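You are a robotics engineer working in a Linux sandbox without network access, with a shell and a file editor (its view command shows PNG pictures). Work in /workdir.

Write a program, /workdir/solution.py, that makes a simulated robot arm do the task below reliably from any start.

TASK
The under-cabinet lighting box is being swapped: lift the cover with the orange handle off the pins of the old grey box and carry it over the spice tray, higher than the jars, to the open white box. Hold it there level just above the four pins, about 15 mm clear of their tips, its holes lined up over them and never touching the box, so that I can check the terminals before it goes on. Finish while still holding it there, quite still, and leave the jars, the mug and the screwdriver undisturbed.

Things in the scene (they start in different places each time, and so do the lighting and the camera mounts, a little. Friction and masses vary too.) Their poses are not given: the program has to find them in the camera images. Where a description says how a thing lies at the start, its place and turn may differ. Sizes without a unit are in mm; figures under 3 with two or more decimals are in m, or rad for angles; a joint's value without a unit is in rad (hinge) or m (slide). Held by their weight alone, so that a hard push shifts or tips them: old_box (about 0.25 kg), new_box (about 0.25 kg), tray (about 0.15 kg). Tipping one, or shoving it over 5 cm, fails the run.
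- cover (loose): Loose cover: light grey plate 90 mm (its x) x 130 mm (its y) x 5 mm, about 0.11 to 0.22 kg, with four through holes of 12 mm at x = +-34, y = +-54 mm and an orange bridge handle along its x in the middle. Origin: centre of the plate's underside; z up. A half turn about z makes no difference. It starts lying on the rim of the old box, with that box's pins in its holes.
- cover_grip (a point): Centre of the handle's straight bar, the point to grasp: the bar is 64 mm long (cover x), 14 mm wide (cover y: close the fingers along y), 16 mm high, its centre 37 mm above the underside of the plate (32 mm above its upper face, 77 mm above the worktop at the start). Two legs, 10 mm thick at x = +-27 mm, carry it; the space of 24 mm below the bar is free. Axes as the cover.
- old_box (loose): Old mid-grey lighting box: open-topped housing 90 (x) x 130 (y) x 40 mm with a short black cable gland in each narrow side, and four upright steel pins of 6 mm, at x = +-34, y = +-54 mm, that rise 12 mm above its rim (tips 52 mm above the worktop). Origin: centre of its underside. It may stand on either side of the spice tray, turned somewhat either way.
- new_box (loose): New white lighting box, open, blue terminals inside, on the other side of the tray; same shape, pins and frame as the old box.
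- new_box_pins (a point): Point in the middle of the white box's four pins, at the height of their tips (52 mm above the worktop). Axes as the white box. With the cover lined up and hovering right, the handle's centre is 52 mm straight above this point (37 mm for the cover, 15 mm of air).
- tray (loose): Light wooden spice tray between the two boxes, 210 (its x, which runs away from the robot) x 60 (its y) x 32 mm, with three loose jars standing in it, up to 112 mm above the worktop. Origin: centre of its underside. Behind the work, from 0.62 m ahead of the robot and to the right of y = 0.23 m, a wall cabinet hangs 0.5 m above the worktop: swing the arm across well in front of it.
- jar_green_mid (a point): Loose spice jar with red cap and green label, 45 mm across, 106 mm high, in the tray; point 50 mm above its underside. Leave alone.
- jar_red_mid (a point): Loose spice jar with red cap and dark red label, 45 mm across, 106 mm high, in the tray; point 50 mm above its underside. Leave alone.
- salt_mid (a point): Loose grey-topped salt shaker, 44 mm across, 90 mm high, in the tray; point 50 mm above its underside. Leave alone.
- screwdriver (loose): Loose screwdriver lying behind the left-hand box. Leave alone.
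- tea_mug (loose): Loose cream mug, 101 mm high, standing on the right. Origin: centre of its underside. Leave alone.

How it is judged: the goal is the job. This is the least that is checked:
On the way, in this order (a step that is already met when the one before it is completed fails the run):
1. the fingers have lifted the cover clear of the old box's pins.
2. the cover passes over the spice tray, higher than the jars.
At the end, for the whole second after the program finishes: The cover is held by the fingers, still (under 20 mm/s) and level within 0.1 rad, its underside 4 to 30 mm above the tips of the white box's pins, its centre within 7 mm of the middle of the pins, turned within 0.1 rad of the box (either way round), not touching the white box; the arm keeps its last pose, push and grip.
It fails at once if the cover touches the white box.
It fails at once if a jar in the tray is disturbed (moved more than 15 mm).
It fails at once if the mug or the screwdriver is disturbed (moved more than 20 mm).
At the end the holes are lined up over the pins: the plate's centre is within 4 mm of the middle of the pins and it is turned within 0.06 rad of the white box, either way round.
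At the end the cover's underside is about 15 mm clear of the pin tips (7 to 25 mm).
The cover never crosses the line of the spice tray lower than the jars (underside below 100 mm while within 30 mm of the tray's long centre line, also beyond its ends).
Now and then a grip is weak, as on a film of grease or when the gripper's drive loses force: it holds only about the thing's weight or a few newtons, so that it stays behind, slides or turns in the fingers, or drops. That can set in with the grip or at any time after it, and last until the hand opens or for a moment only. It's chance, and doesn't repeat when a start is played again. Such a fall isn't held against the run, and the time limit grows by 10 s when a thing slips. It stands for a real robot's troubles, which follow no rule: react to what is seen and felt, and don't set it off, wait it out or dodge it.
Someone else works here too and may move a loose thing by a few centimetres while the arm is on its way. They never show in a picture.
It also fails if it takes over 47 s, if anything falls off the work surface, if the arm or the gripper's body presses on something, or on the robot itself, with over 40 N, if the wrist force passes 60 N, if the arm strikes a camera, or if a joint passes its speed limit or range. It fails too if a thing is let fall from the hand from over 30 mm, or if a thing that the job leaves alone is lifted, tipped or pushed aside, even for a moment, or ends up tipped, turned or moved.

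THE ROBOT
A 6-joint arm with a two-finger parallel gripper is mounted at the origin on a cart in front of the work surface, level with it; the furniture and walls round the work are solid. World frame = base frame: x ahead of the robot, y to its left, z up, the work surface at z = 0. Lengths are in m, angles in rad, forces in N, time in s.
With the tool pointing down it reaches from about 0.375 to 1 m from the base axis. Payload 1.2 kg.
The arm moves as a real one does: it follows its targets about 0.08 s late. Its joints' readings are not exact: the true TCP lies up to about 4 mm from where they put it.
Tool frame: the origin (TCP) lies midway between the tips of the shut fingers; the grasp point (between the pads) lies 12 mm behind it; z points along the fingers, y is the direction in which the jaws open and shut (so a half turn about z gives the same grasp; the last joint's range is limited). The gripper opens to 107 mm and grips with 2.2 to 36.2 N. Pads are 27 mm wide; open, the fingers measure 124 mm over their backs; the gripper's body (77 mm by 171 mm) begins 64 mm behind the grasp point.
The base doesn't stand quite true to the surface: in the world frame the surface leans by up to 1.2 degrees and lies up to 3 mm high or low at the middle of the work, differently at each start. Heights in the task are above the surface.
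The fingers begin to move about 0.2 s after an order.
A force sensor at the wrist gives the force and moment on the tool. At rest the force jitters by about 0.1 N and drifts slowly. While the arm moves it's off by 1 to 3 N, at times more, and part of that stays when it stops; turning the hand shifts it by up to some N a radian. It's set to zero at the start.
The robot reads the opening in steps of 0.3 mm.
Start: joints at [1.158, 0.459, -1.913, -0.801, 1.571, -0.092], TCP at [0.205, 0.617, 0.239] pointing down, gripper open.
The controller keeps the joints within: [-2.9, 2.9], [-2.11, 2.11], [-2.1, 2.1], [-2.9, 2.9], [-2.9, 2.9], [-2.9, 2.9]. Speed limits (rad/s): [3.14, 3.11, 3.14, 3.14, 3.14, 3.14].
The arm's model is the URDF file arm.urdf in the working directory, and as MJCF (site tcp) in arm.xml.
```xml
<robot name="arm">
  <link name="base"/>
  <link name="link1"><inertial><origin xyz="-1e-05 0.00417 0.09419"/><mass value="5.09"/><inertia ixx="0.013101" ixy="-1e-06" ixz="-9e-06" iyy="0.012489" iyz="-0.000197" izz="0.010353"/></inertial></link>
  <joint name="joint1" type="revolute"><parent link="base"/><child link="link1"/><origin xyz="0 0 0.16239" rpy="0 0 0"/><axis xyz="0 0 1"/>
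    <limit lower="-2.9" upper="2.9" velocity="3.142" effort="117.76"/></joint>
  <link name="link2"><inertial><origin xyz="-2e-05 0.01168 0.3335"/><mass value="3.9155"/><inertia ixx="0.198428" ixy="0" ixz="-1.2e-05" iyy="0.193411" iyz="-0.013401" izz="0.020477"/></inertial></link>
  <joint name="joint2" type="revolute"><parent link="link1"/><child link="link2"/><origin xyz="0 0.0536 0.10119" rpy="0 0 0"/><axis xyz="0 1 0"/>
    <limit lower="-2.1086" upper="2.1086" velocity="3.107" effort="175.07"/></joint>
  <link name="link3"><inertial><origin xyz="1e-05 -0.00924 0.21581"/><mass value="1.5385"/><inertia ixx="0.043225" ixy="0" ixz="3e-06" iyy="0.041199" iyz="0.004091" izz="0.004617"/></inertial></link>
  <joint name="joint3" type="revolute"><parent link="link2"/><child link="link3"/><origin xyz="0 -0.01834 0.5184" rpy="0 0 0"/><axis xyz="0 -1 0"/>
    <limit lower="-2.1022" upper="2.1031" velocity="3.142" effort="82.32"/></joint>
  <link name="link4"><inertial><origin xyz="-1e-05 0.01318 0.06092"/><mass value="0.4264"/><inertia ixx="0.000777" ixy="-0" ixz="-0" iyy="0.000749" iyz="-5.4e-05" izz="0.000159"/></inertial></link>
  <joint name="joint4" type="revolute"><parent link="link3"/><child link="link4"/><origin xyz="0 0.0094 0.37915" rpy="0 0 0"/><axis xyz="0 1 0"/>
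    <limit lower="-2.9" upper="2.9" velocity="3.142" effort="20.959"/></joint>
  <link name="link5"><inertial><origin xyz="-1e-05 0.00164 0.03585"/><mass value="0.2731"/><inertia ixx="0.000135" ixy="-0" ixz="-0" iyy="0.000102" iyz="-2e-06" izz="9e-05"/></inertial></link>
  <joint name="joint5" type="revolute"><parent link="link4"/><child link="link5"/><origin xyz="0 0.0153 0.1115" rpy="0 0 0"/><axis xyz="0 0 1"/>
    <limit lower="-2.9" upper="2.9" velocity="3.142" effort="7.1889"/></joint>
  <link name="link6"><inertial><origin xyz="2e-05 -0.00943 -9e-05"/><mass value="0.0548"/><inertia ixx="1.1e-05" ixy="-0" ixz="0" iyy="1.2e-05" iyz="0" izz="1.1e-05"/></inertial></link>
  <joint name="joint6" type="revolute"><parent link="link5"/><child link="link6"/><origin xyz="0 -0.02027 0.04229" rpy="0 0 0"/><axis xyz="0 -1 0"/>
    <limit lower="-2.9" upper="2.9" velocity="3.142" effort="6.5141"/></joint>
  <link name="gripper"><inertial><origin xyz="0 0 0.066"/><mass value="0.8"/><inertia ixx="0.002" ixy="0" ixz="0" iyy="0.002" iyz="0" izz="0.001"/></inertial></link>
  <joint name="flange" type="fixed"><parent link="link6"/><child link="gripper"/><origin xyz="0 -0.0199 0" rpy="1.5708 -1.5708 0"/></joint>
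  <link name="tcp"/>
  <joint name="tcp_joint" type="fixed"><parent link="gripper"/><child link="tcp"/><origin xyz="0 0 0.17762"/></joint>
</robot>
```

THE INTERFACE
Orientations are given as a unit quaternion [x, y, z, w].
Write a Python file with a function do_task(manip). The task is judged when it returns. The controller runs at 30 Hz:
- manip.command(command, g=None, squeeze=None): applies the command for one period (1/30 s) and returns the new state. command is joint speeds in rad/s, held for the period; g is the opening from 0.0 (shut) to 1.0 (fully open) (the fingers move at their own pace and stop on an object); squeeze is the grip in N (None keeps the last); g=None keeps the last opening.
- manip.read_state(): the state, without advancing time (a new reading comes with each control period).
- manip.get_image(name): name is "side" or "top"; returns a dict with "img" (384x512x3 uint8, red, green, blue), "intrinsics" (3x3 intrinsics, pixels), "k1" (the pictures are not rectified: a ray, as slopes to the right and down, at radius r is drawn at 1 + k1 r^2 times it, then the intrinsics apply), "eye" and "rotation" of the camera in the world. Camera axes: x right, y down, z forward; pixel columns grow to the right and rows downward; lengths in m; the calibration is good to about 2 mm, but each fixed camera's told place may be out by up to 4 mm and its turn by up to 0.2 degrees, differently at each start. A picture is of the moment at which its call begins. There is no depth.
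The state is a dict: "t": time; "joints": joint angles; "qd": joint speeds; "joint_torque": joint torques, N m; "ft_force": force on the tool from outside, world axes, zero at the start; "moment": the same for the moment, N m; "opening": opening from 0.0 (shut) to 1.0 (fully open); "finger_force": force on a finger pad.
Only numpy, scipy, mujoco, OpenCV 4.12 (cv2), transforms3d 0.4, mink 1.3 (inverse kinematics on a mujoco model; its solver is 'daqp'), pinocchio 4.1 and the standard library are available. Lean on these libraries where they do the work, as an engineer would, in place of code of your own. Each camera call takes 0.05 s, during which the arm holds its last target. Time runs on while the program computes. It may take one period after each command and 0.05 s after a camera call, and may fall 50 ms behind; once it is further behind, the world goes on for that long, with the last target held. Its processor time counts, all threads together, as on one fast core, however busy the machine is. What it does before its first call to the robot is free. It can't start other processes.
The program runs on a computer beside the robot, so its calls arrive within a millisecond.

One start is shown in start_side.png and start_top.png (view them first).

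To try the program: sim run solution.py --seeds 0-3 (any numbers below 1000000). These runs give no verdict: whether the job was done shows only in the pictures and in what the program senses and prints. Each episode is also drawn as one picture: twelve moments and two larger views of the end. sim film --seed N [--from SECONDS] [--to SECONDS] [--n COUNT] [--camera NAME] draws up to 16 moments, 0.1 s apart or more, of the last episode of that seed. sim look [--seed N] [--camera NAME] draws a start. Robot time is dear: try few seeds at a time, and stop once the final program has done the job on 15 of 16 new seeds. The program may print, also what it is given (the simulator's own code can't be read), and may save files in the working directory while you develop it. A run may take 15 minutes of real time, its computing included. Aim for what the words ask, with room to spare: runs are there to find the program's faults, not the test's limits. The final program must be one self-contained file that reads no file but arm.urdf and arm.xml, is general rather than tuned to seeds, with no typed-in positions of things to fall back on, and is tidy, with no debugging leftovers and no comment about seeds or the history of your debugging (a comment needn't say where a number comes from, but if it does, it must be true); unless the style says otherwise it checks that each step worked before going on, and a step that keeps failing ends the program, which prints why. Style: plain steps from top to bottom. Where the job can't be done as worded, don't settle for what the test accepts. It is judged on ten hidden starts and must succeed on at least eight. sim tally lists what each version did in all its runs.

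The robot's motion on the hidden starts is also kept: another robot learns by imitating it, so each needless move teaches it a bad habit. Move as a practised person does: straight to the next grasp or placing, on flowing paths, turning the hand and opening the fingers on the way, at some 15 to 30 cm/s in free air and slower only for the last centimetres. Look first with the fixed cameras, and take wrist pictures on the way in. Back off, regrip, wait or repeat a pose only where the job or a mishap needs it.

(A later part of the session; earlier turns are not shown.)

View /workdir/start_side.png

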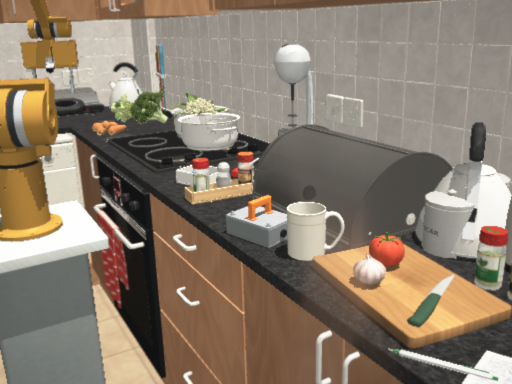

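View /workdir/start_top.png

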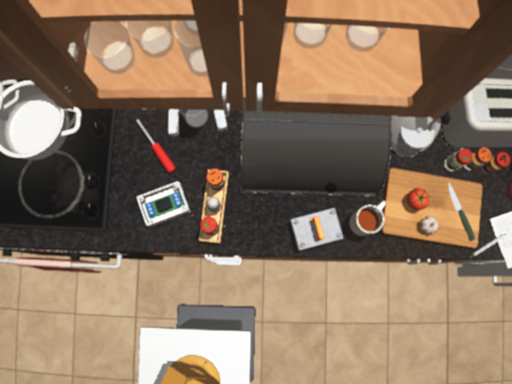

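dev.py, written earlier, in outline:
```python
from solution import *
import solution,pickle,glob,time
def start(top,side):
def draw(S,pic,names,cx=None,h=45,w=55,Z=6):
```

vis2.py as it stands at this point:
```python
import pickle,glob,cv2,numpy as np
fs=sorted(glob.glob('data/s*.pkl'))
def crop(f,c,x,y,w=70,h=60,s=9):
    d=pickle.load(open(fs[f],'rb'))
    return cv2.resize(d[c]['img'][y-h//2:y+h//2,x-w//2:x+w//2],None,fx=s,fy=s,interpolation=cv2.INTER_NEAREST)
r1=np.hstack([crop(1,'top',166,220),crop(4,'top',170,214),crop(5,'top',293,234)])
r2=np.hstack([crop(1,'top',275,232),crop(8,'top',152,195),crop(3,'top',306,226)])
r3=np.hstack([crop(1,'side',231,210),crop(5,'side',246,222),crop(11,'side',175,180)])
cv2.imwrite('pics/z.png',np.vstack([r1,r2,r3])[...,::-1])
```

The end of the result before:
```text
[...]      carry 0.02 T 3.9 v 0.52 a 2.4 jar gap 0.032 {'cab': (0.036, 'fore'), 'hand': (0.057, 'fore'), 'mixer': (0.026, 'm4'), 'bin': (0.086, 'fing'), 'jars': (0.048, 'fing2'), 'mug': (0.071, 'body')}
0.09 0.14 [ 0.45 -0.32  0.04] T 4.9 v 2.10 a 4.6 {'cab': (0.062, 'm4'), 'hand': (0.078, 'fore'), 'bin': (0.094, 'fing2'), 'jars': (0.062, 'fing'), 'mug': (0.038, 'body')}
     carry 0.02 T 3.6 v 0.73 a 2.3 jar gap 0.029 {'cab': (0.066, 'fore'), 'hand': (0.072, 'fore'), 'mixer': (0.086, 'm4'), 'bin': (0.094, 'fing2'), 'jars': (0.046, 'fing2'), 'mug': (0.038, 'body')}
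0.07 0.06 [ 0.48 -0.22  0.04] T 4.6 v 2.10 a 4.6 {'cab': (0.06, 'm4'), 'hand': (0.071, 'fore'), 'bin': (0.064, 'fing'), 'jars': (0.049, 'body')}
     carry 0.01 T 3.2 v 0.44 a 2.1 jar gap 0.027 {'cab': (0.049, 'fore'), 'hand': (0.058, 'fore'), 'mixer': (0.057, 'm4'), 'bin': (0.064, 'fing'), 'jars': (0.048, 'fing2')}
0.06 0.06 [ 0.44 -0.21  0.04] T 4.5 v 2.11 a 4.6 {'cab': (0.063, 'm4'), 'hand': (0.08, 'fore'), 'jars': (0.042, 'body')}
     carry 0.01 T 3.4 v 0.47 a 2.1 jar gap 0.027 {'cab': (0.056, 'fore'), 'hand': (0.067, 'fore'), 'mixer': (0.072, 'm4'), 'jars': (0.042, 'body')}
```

```bash
cd /workdir; cat solution.py wrap.py > devrun.py; sim run devrun.py --seeds 2-5
```

```text
seed 2: ran (42.48 s, 0.12 s of it while the program computed)
  peaks (forces smoothed over 0.04 s; joint_speed as a share of its limit): {'wrist_N': 3.0, 'joint_speed': 0.67}; upsets: ['new_box was moved 19 mm at 8.4 s']
  printed:
    the white box is not where it was
    the white box is not where it was
    the white box is not where it was
    the white box is not where it was
    the white box is not where it was
    the white box is not where it was
    giving up: the cover cannot be lined up over the pins
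    id 297110 fly_to_cover@0.2 grasp@3.0 lift@5.6 carry@6.6 line_up@9.8 step_aside@10.1 step_aside@15.3 step_aside@20.5 step_aside@25.8 step_aside@31.0 step_aside@36.2 end 41.2 maxgap 0.20 ffmin 30.0
seed 3: ran (10.22 s, 0.07 s of it while the program computed)
  peaks (forces smoothed over 0.04 s; joint_speed as a share of its limit): {'wrist_N': 2.9, 'joint_speed': 0.67}; upsets: ['new_box was moved 25 mm at 6.1 s']
  printed:
    the white box is not where it was
    holding the cover 15 mm above the pins, 0.3 mm off centre
    id 290042 fly_to_cover@0.2 grasp@0.2 lift@4.1 carry@5.1 line_up@8.7 end 8.9 maxgap 0.16 ffmin 30.0
seed 4: ran (14.47 s, 0.07 s of it while the program computed)
  peaks (forces smoothed over 0.04 s; joint_speed as a share of its limit): {'wrist_N': 2.62, 'joint_speed': 0.67}
  printed:
    the cover slid in the fingers; trying again
    holding the cover 15 mm above the pins, 0.3 mm off centre
    id 335283 fly_to_cover@0.2 grasp@3.0 lift@5.2 recover@6.2 set_down@6.4 grasp@8.4 lift@9.2 carry@10.2 line_up@12.9 end 13.1 maxgap 0.16 ffmin 29.9
seed 5: ran (25.67 s, 0.08 s of it while the program computed)
  peaks (forces smoothed over 0.04 s; joint_speed as a share of its limit): {'wrist_N': 24.14, 'joint_speed': 0.67}
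  printed:
    the handle is not seen where the fingers should hold it; trying again
    the handle is not seen where the fingers should hold it; trying again
    holding the cover 15 mm above the pins, 0.3 mm off centre
    id 293572 fly_to_cover@0.2 grasp@0.2 lift@4.1 carry@5.0 recover@7.2 set_down@7.4 grasp@11.4 lift@12.1 carry@13.1 recover@15.2 set_down@15.4 grasp@19.6 lift@20.2 carry@21.2 line_up@24.1 end 24.3 maxgap 0.17 ffmin 30.0
seed 2 drawn, picture: /workdir/pics/film_20_2.png
seed 3 drawn, picture: /workdir/pics/film_20_3.png
seed 4 drawn, picture: /workdir/pics/film_20_4.png
seed 5 drawn, picture: /workdir/pics/film_20_5.png
4 run
```

```bash
cd /workdir; cat > replay.py <<'E'
from dev import *
import sys,io,contextlib
class End(Exception):pass
class Fake:
    def __init__(s,R):s.R=R;s.k=0;s.i=0
    def nxt(s):return s.R['pics'][min(s.k,len(s.R['pics'])-1)]
    def read_state(s):return s.nxt()[1]
    def command(s,*a):
        st=s.R['steps']
        if s.i+1<len(st) and st[s.i+1][2]['t']<=s.nxt()[1]['t']+1e-6:s.i+=1
        return st[s.i][2]
    def get_image(s,n):
        if s.k>=len(s.R['pics']) or s.nxt()[0]!=n:raise End
        p=s.nxt();s.k+=1
        while s.i+1<len(s.R['steps']) and s.R['steps'][s.i+1][2]['t']<=p[1]['t']+1e-6:s.i+=1
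        return p[2]
_fit=Scene.fit
def replay(f,hook=None):
    R=pickle.load(open(f,'rb'));M=Fake(R);keep=[]
    def fit(S,view,pics,spread=None,draws=150):
        F=_fit(S,view,pics,spread,draws);keep[:]=[S]
        if hook:hook(M.k,S,view,pics,spread,F)
        return F
    Scene.fit=fit
    try:do_task(M)
    except End:print('(diverged at picture',M.k,'of',len(R['pics']),')')
    Scene.fit=_fit
    return keep[0]
import copy
def after(S,F):
    T=copy.copy(S);T.local=dict(S.local);T.offsets=S.offsets.copy();T.accept(F);return T
def show(S,view,pic,h=40,w=45,Z=5,txt=''):
    cx=pic.project(transform(S.relative(view.frame,pic.camera,pic.joints)[0],np.array([0,0,-.13 if view.frame=='hand' else .02]))).astype(int);o=cx-[w,h]
    im=cv2.resize(cv2.getRectSubPix(pic.image,(2*w,2*h),(float(cx[0])-.5,float(cx[1])-.5)),None,fx=Z,fy=Z,interpolation=cv2.INTER_CUBIC)
    H={pic:S._hiding(view.frame,pic)}
    for ol in S._outlines(view,[pic],None):
        v,g=S._measure(ol,H)
        for u,vv,gg,nn in zip(ol.pixels,v,g,ol.normals):
            f=lambda u:tuple(((u-o+.5)*Z).astype(int))
            cv2.circle(im,f(u),2 if vv else 1,(0,0,255) if not vv else (0,255,0) if abs(gg)<.8 else (255,0,255),-1)
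            if np.isfinite(gg):cv2.line(im,f(u),f(u+gg*nn),(255,0,0),1)
    cv2.putText(im,txt,(4,18),0,.6,(255,255,0),2);return im
if __name__=='__main__':
    L=[]
    for spec in sys.argv[1:]:
        id,fr,a,b=spec.split(':')
        def hook(k,S,view,pics,spread,F):
            if int(a)<=k<=int(b) and view.frame in fr:
                t='%d %s%s %d/%d'%(k,view.frame,'*'*(spread is not None),F.found,F.seen);print(t,F.shift[S.slots[view.frame]]*1e3)
                for p in pics:L.append(show(after(S,F),view,p,txt=t))
        replay(sorted(glob.glob('rec/e%s*'%id))[-1],hook)
    grid(L[:16],4,'pics/z.png')
E
python - <<'E'
import pickle,glob
for f in sorted(glob.glob('/workdir/rec/e*')): print(f,' | '.join(pickle.load(open(f,'rb'))['fits'][:48]),'\n')
E
```

```text
/workdir/rec/e290042_222273.pkl 2:boxT 74/74 | 2:trayT 49/49 | 2:coverT 73/73 | 2:boxS 64/79 | 2:trayS 41/56 | 2:coverS 35/41 | 3:handT 32/48 | 4:handS 37/58 | 4:coverTS 55/57 | 5:handS 36/58 | 6:handT 27/45 | 6:coverS 21/21 | 6:coverS* 20/20 | 6:boxST 135/150 | 7:handT 38/51 | 7:boxT 4/72 | 7:boxT* 71/72 | 7:boxT* 74/74 | 8:handT 38/44 | 9:handS 62/77 | 9:coverS 27/35 | 9:coverS* 26/35 | 9:boxTS 73/77 | 10:handT 8/10 | 11:handS 59/78 | 11:coverS 25/36 | 11:coverS* 26/37 | 11:boxTS 54/56 

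/workdir/rec/e293572_222302.pkl 2:boxT 74/74 | 2:trayT 50/50 | 2:coverT 71/71 | 2:boxS 70/75 | 2:trayS 52/56 | 2:coverS 6/8 | 3:handT 38/45 | 4:handS 47/69 | 4:coverTS 40/41 | 5:handS 42/69 | 6:handT 37/45 | 6:coverS 14/19 | 6:coverS* 18/19 | 6:boxST 140/148 | 7:handT 44/55 | 7:boxT 72/72 | 8:handT 32/46 | 9:handS 43/77 | 9:coverS 13/36 | 9:coverS* 19/36 | 10:handT 29/34 | 11:handS 47/69 | 11:coverTS* 24/26 | 12:handT 29/34 | 13:handS 46/69 | 13:coverTS 25/27 | 14:handS 45/69 | 15:handT 35/43 | 15:coverS 17/20 | 15:coverS* 16/21 | 15:boxST 139/148 | 16:handT 43/54 | 16:boxT 72/72 | 17:handT 35/47 | 18:handS 54/77 | 18:coverS 14/36 | 18:coverS* 15/36 | 19:handT 29/32 | 20:handS 41/69 | 20:coverTS* 26/27 | 21:handT 29/32 | 22:handS 40/69 | 22:coverTS 27/28 | 23:handS 41/69 | 24:handT 37/44 | 24:coverS 16/20 | 24:coverS* 15/20 | 24:boxST 139/148 

/workdir/rec/e297110_222315.pkl 2:coverT 74/74 | 2:trayT 48/49 | 2:boxT 72/72 | 2:coverS 91/109 | 2:trayS 49/57 | 2:boxS 4/4 | 3:handT 42/59 | 3:coverT 71/74 | 4:handT 31/36 | 5:handS 65/76 | 5:coverTS 38/48 | 6:handS 64/77 | 7:handT 27/33 | 7:coverS 25/36 | 7:coverS* 28/36 | 7:boxST 61/74 | 8:handT 32/48 | 8:boxT 30/33 | 9:handT 29/52 | 10:handS 41/49 | 10:coverS 23/23 | 10:coverS* 22/23 | 10:boxTS 0/2 | 11:handT 33/47 | 12:handS 36/48 | 12:coverS 22/23 | 12:coverS* 22/23 | 12:boxTS 1/18 | 12:boxTS* 28/38 | 12:boxT* 33/38 | 13:handT 21/41 | 14:handS 27/44 | 14:boxT* 65/71 | 15:handT 29/49 | 16:handS 33/48 | 16:coverS 23/23 | 16:coverS* 23/23 | 16:boxTS 2/15 | 16:boxTS* 13/14 | 16:boxT* 13/15 | 17:handT 26/41 | 18:handS 28/43 | 18:boxT* 64/71 | 19:handT 31/49 | 20:handS 35/48 | 20:coverS 24/24 | 20:coverS* 24/24 | 20:boxTS 3/15 

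/workdir/rec/e335283_222285.pkl 2:coverT 75/75 | 2:trayT 62/62 | 2:boxT 73/73 | 2:coverS 83/105 | 2:trayS 23/36 | 2:boxS 29/33 | 3:handT 47/57 | 3:coverT 75/75 | 4:handT 24/28 | 5:handS 42/73 | 5:coverTS 31/48 | 5:coverTS* 32/45 | 6:handS 48/74 | 7:handT 21/23 | 7:coverS 22/34 | 7:coverS* 26/34 | 8:handT 3/3 | 9:handS 51/75 | 9:coverTS* 25/31 | 10:handT 3/3 | 11:handS 48/75 | 11:coverTS 26/31 | 12:handS 48/72 | 13:handT 21/22 | 13:coverS 26/34 | 13:coverS* 27/34 | 13:boxST 90/107 | 14:handT 42/52 | 14:boxT 26/31 | 15:handT 37/56 | 16:handS 41/52 | 16:coverS 23/24 | 16:coverS* 23/23 | 16:boxTS 30/33 | 17:handT 24/47 | 18:handS 30/53 | 18:coverS 21/24 | 18:coverS* 23/24 | 18:boxTS 23/37 | 18:boxTS* 27/36
```

```bash
cd /workdir; export OPENBLAS_NUM_THREADS=1; python replay.py 297110:box:10:16; cp pics/z.png pics/v0.png; python replay.py 293572:cover,hand:9:9 293572:cover,hand:18:18 335283:cover,hand:5:7 | grep -v ^the;  cp pics/z.png pics/v1.png
```

View /workdir/pics/v0.png

View /workdir/pics/v1.png

```text
10 box 0/2 [0. 0. 0. 0. 0. 0.]
12 box 1/18 [-0.    0.11  0.    0.    0.    0.8 ]
12 box* 28/38 [20.79  3.56  0.    0.    0.   -8.51]
the white box is not where it was
12 box* 33/38 [19.3  -3.4   0.    0.    0.   -2.09]
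14 box* 65/71 [19.14 -3.29  0.    0.    0.   10.46]
16 box 2/15 [ 0.    0.1   0.    0.    0.   -0.05]
16 box* 13/14 [0.01 7.12 0.   0.   0.   7.02]
the white box is not where it was
16 box* 13/15 [ 0.01 -0.57  0.    0.    0.    9.34]
the white box is not where it was
the white box is not where it was
the white box is not where it was
the white box is not where it was
giving up: the cover cannot be lined up over the pins
9 hand 43/77 [-0.03 -0.02 -0.23  0.02  1.98  0.65]
9 cover 13/36 [ 0.1   0.   -0.07 -0.03 -2.62  0.11]
9 cover* 19/36 [  0.66   0.    -6.36   0.01 -24.08  -0.02]
holding the cover 15 mm above the pins, 0.3 mm off centre
18 hand 54/77 [-0.12 -0.09 -0.24  0.21  0.69  0.3 ]
18 cover 14/36 [ 0.3   0.01 -0.86 -0.13  8.03 -0.03]
18 cover* 15/36 [-0.4   0.   -0.66  0.05 73.36 -0.14]
holding the cover 15 mm above the pins, 0.3 mm off centre
5 hand 42/73 [ 0.15  0.06 -0.36  0.18  0.79  0.3 ]
5 cover 31/48 [ 0.14 -0.07  0.    0.    0.    0.22]
5 cover* 32/45 [-0.63 -4.15  0.    0.    0.   58.22]
6 hand 48/74 [ 0.03  0.01  0.    0.41 -0.45  0.36]
7 hand 21/23 [ 0.04  0.03  0.    0.01 -0.08  0.16]
7 cover 22/34 [ 0.91 -0.03 -0.58  0.03  0.19 -0.1 ]
7 cover* 26/34 [ 0.05  0.   -3.12 -0.11 30.41  0.  ]
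holding the cover 15 mm above the pins, 0.3 mm off centre
```

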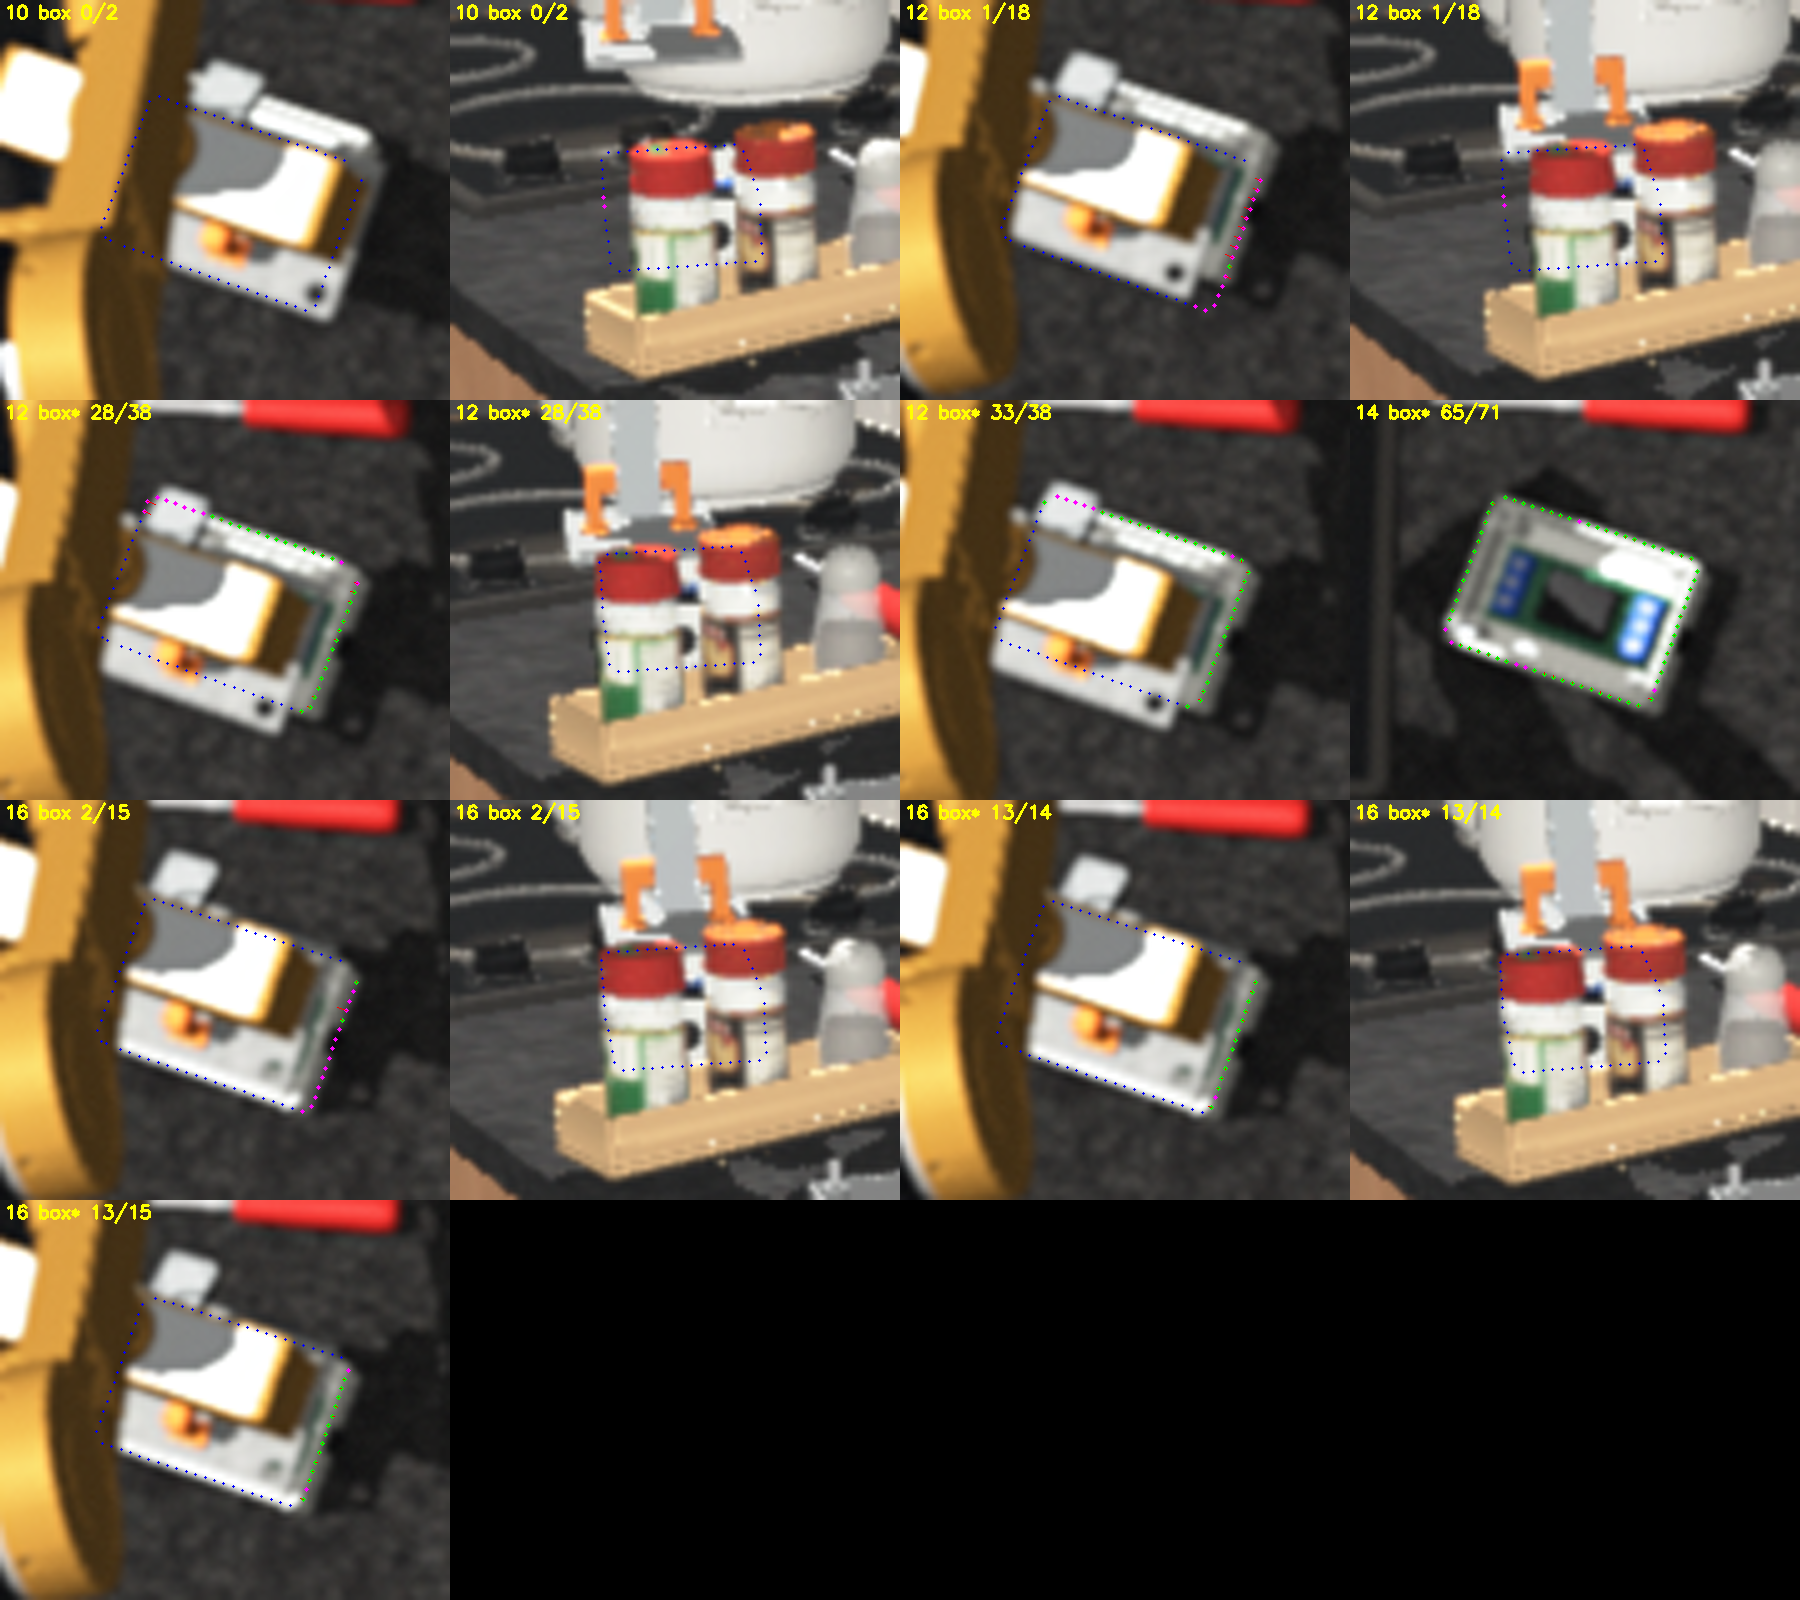

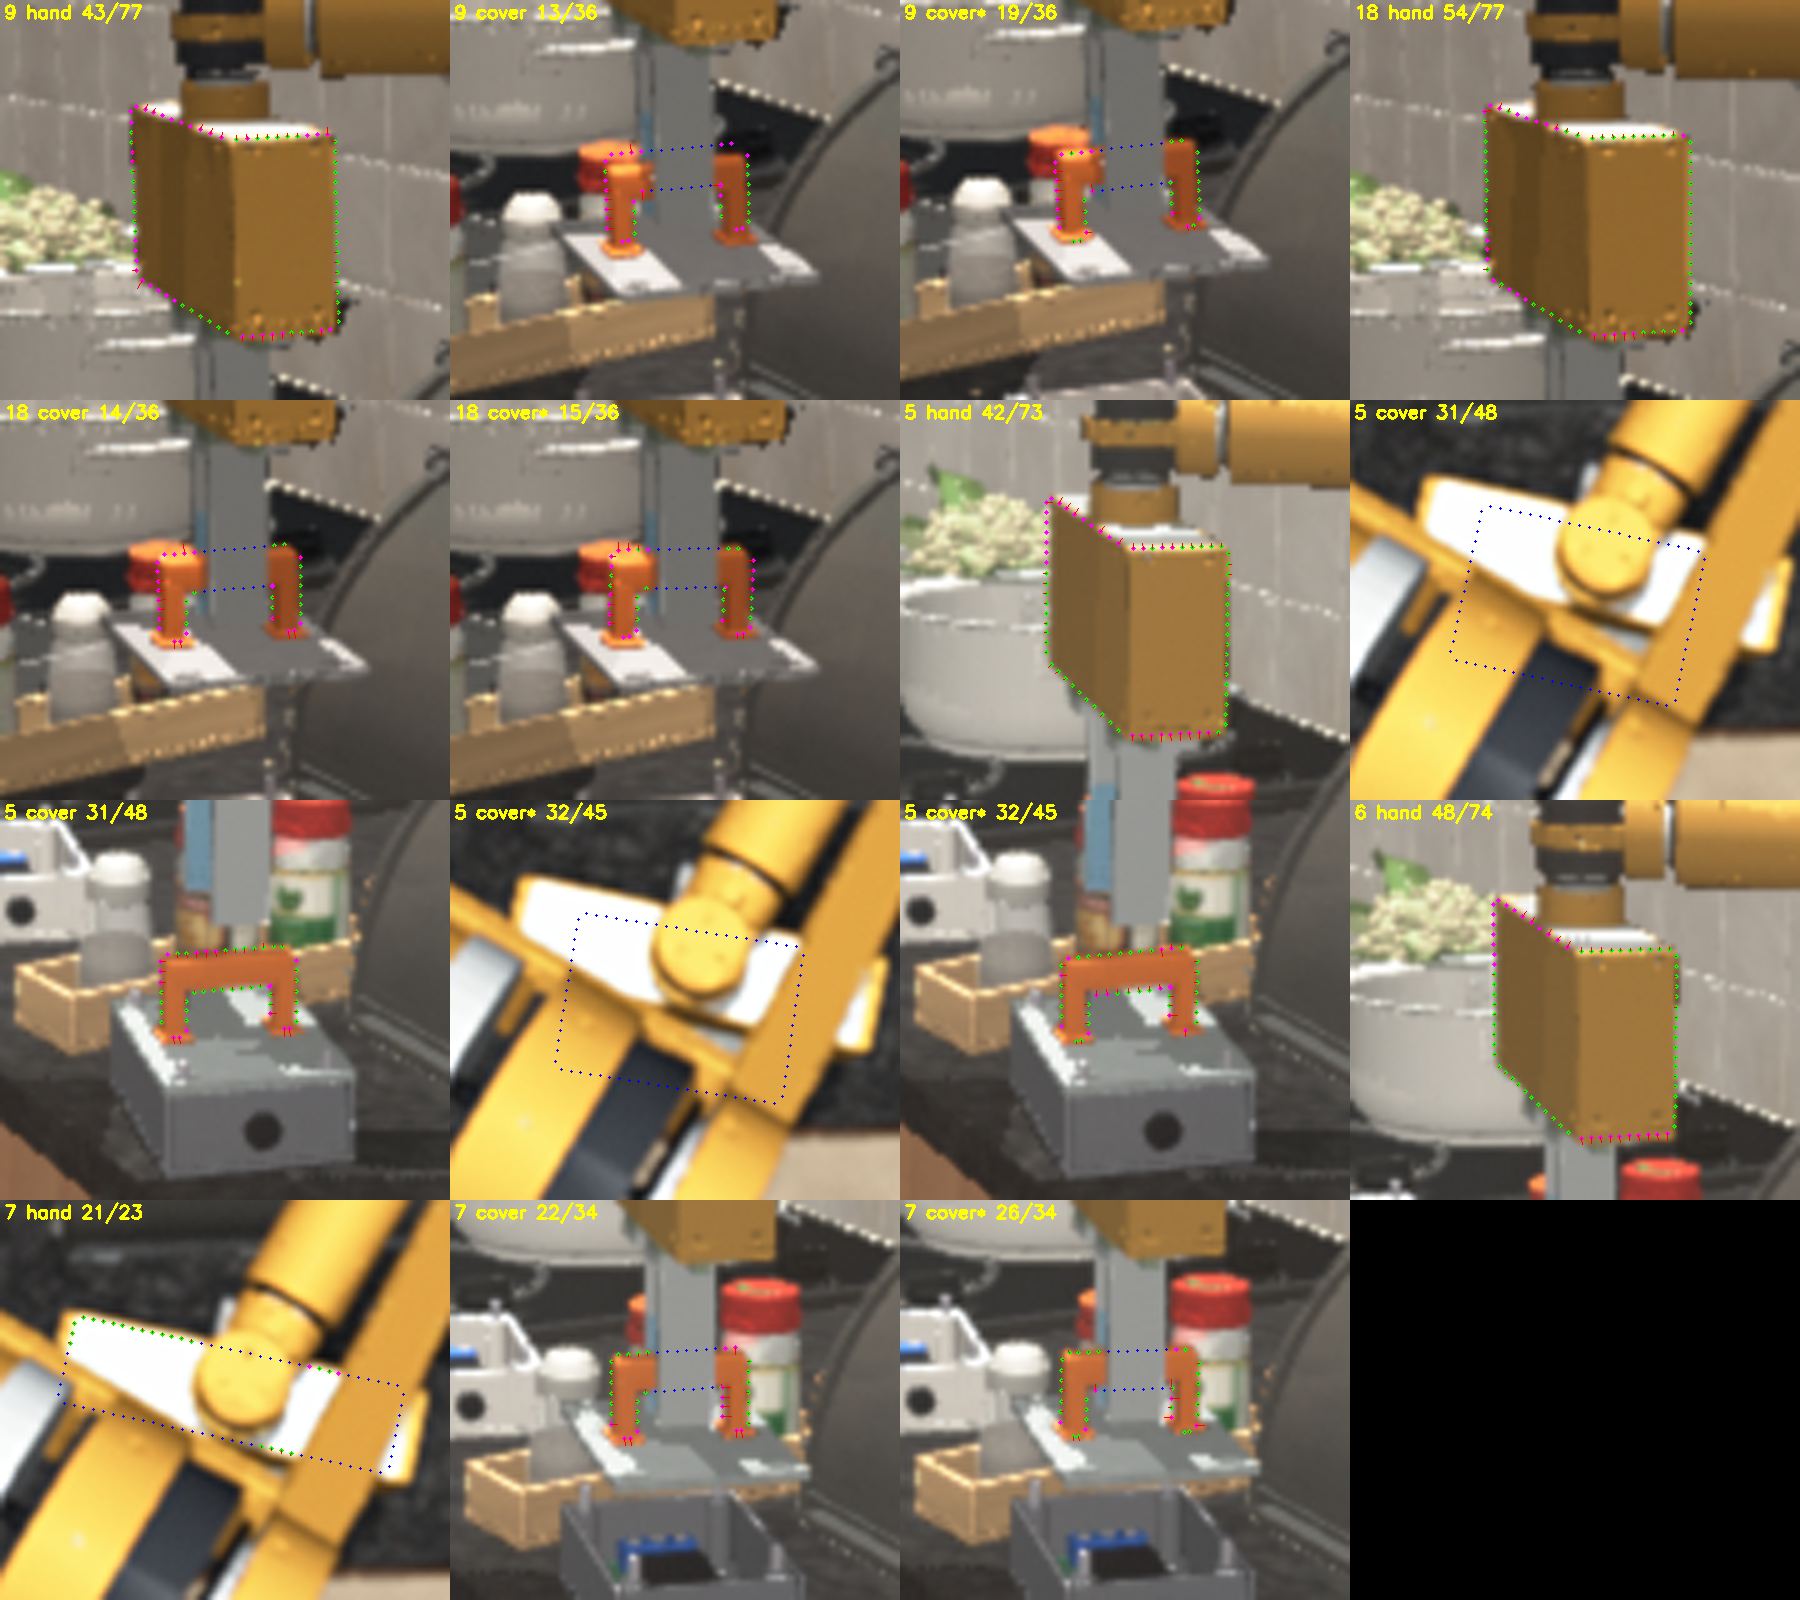

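```bash
cd /workdir; cat > t8.py <<'E'
from replay import *
L=[]
for id,ks in(('293572',(2,18)),('290042',(4,9)),('297110',(2,7))):
    R=pickle.load(open(glob.glob('rec/e%s*'%id)[0],'rb'));done=set()
    def hook(k,S,view,pics,spread,F):
        if k in ks and k not in done and view.frame=='cover' and pics[-1].camera=='side':
            done.add(k);p=pics[-1];S=after(S,F);c=p.project(transform(S.relative('cover','side',p.joints)[0],np.array([0,0,.025]))).astype(int)
            im=p.image[c[1]-16:c[1]+16,c[0]-22:c[0]+22];w=(p.light[...,0]-p.light[...,2])[c[1]-16:c[1]+16,c[0]-22:c[0]+22]
            for a in(im,np.dstack([np.clip(w*1.3,0,255).astype(np.uint8)]*3)):
                a=cv2.resize(a,None,fx=11,fy=11,interpolation=cv2.INTER_NEAREST)
                for ol in S._outlines(SHADED_COVER,[p],None):
                    for u in ol.pixels:cv2.circle(a,tuple(((u-c+[22,16]+.5)*11).astype(int)),2,(0,255,0),-1)
                L.append(a)
    replay(glob.glob('rec/e%s*'%id)[0],hook)
grid(L,4,'pics/z.png')
E
python t8.py >/dev/null
```

View /workdir/pics/z.png

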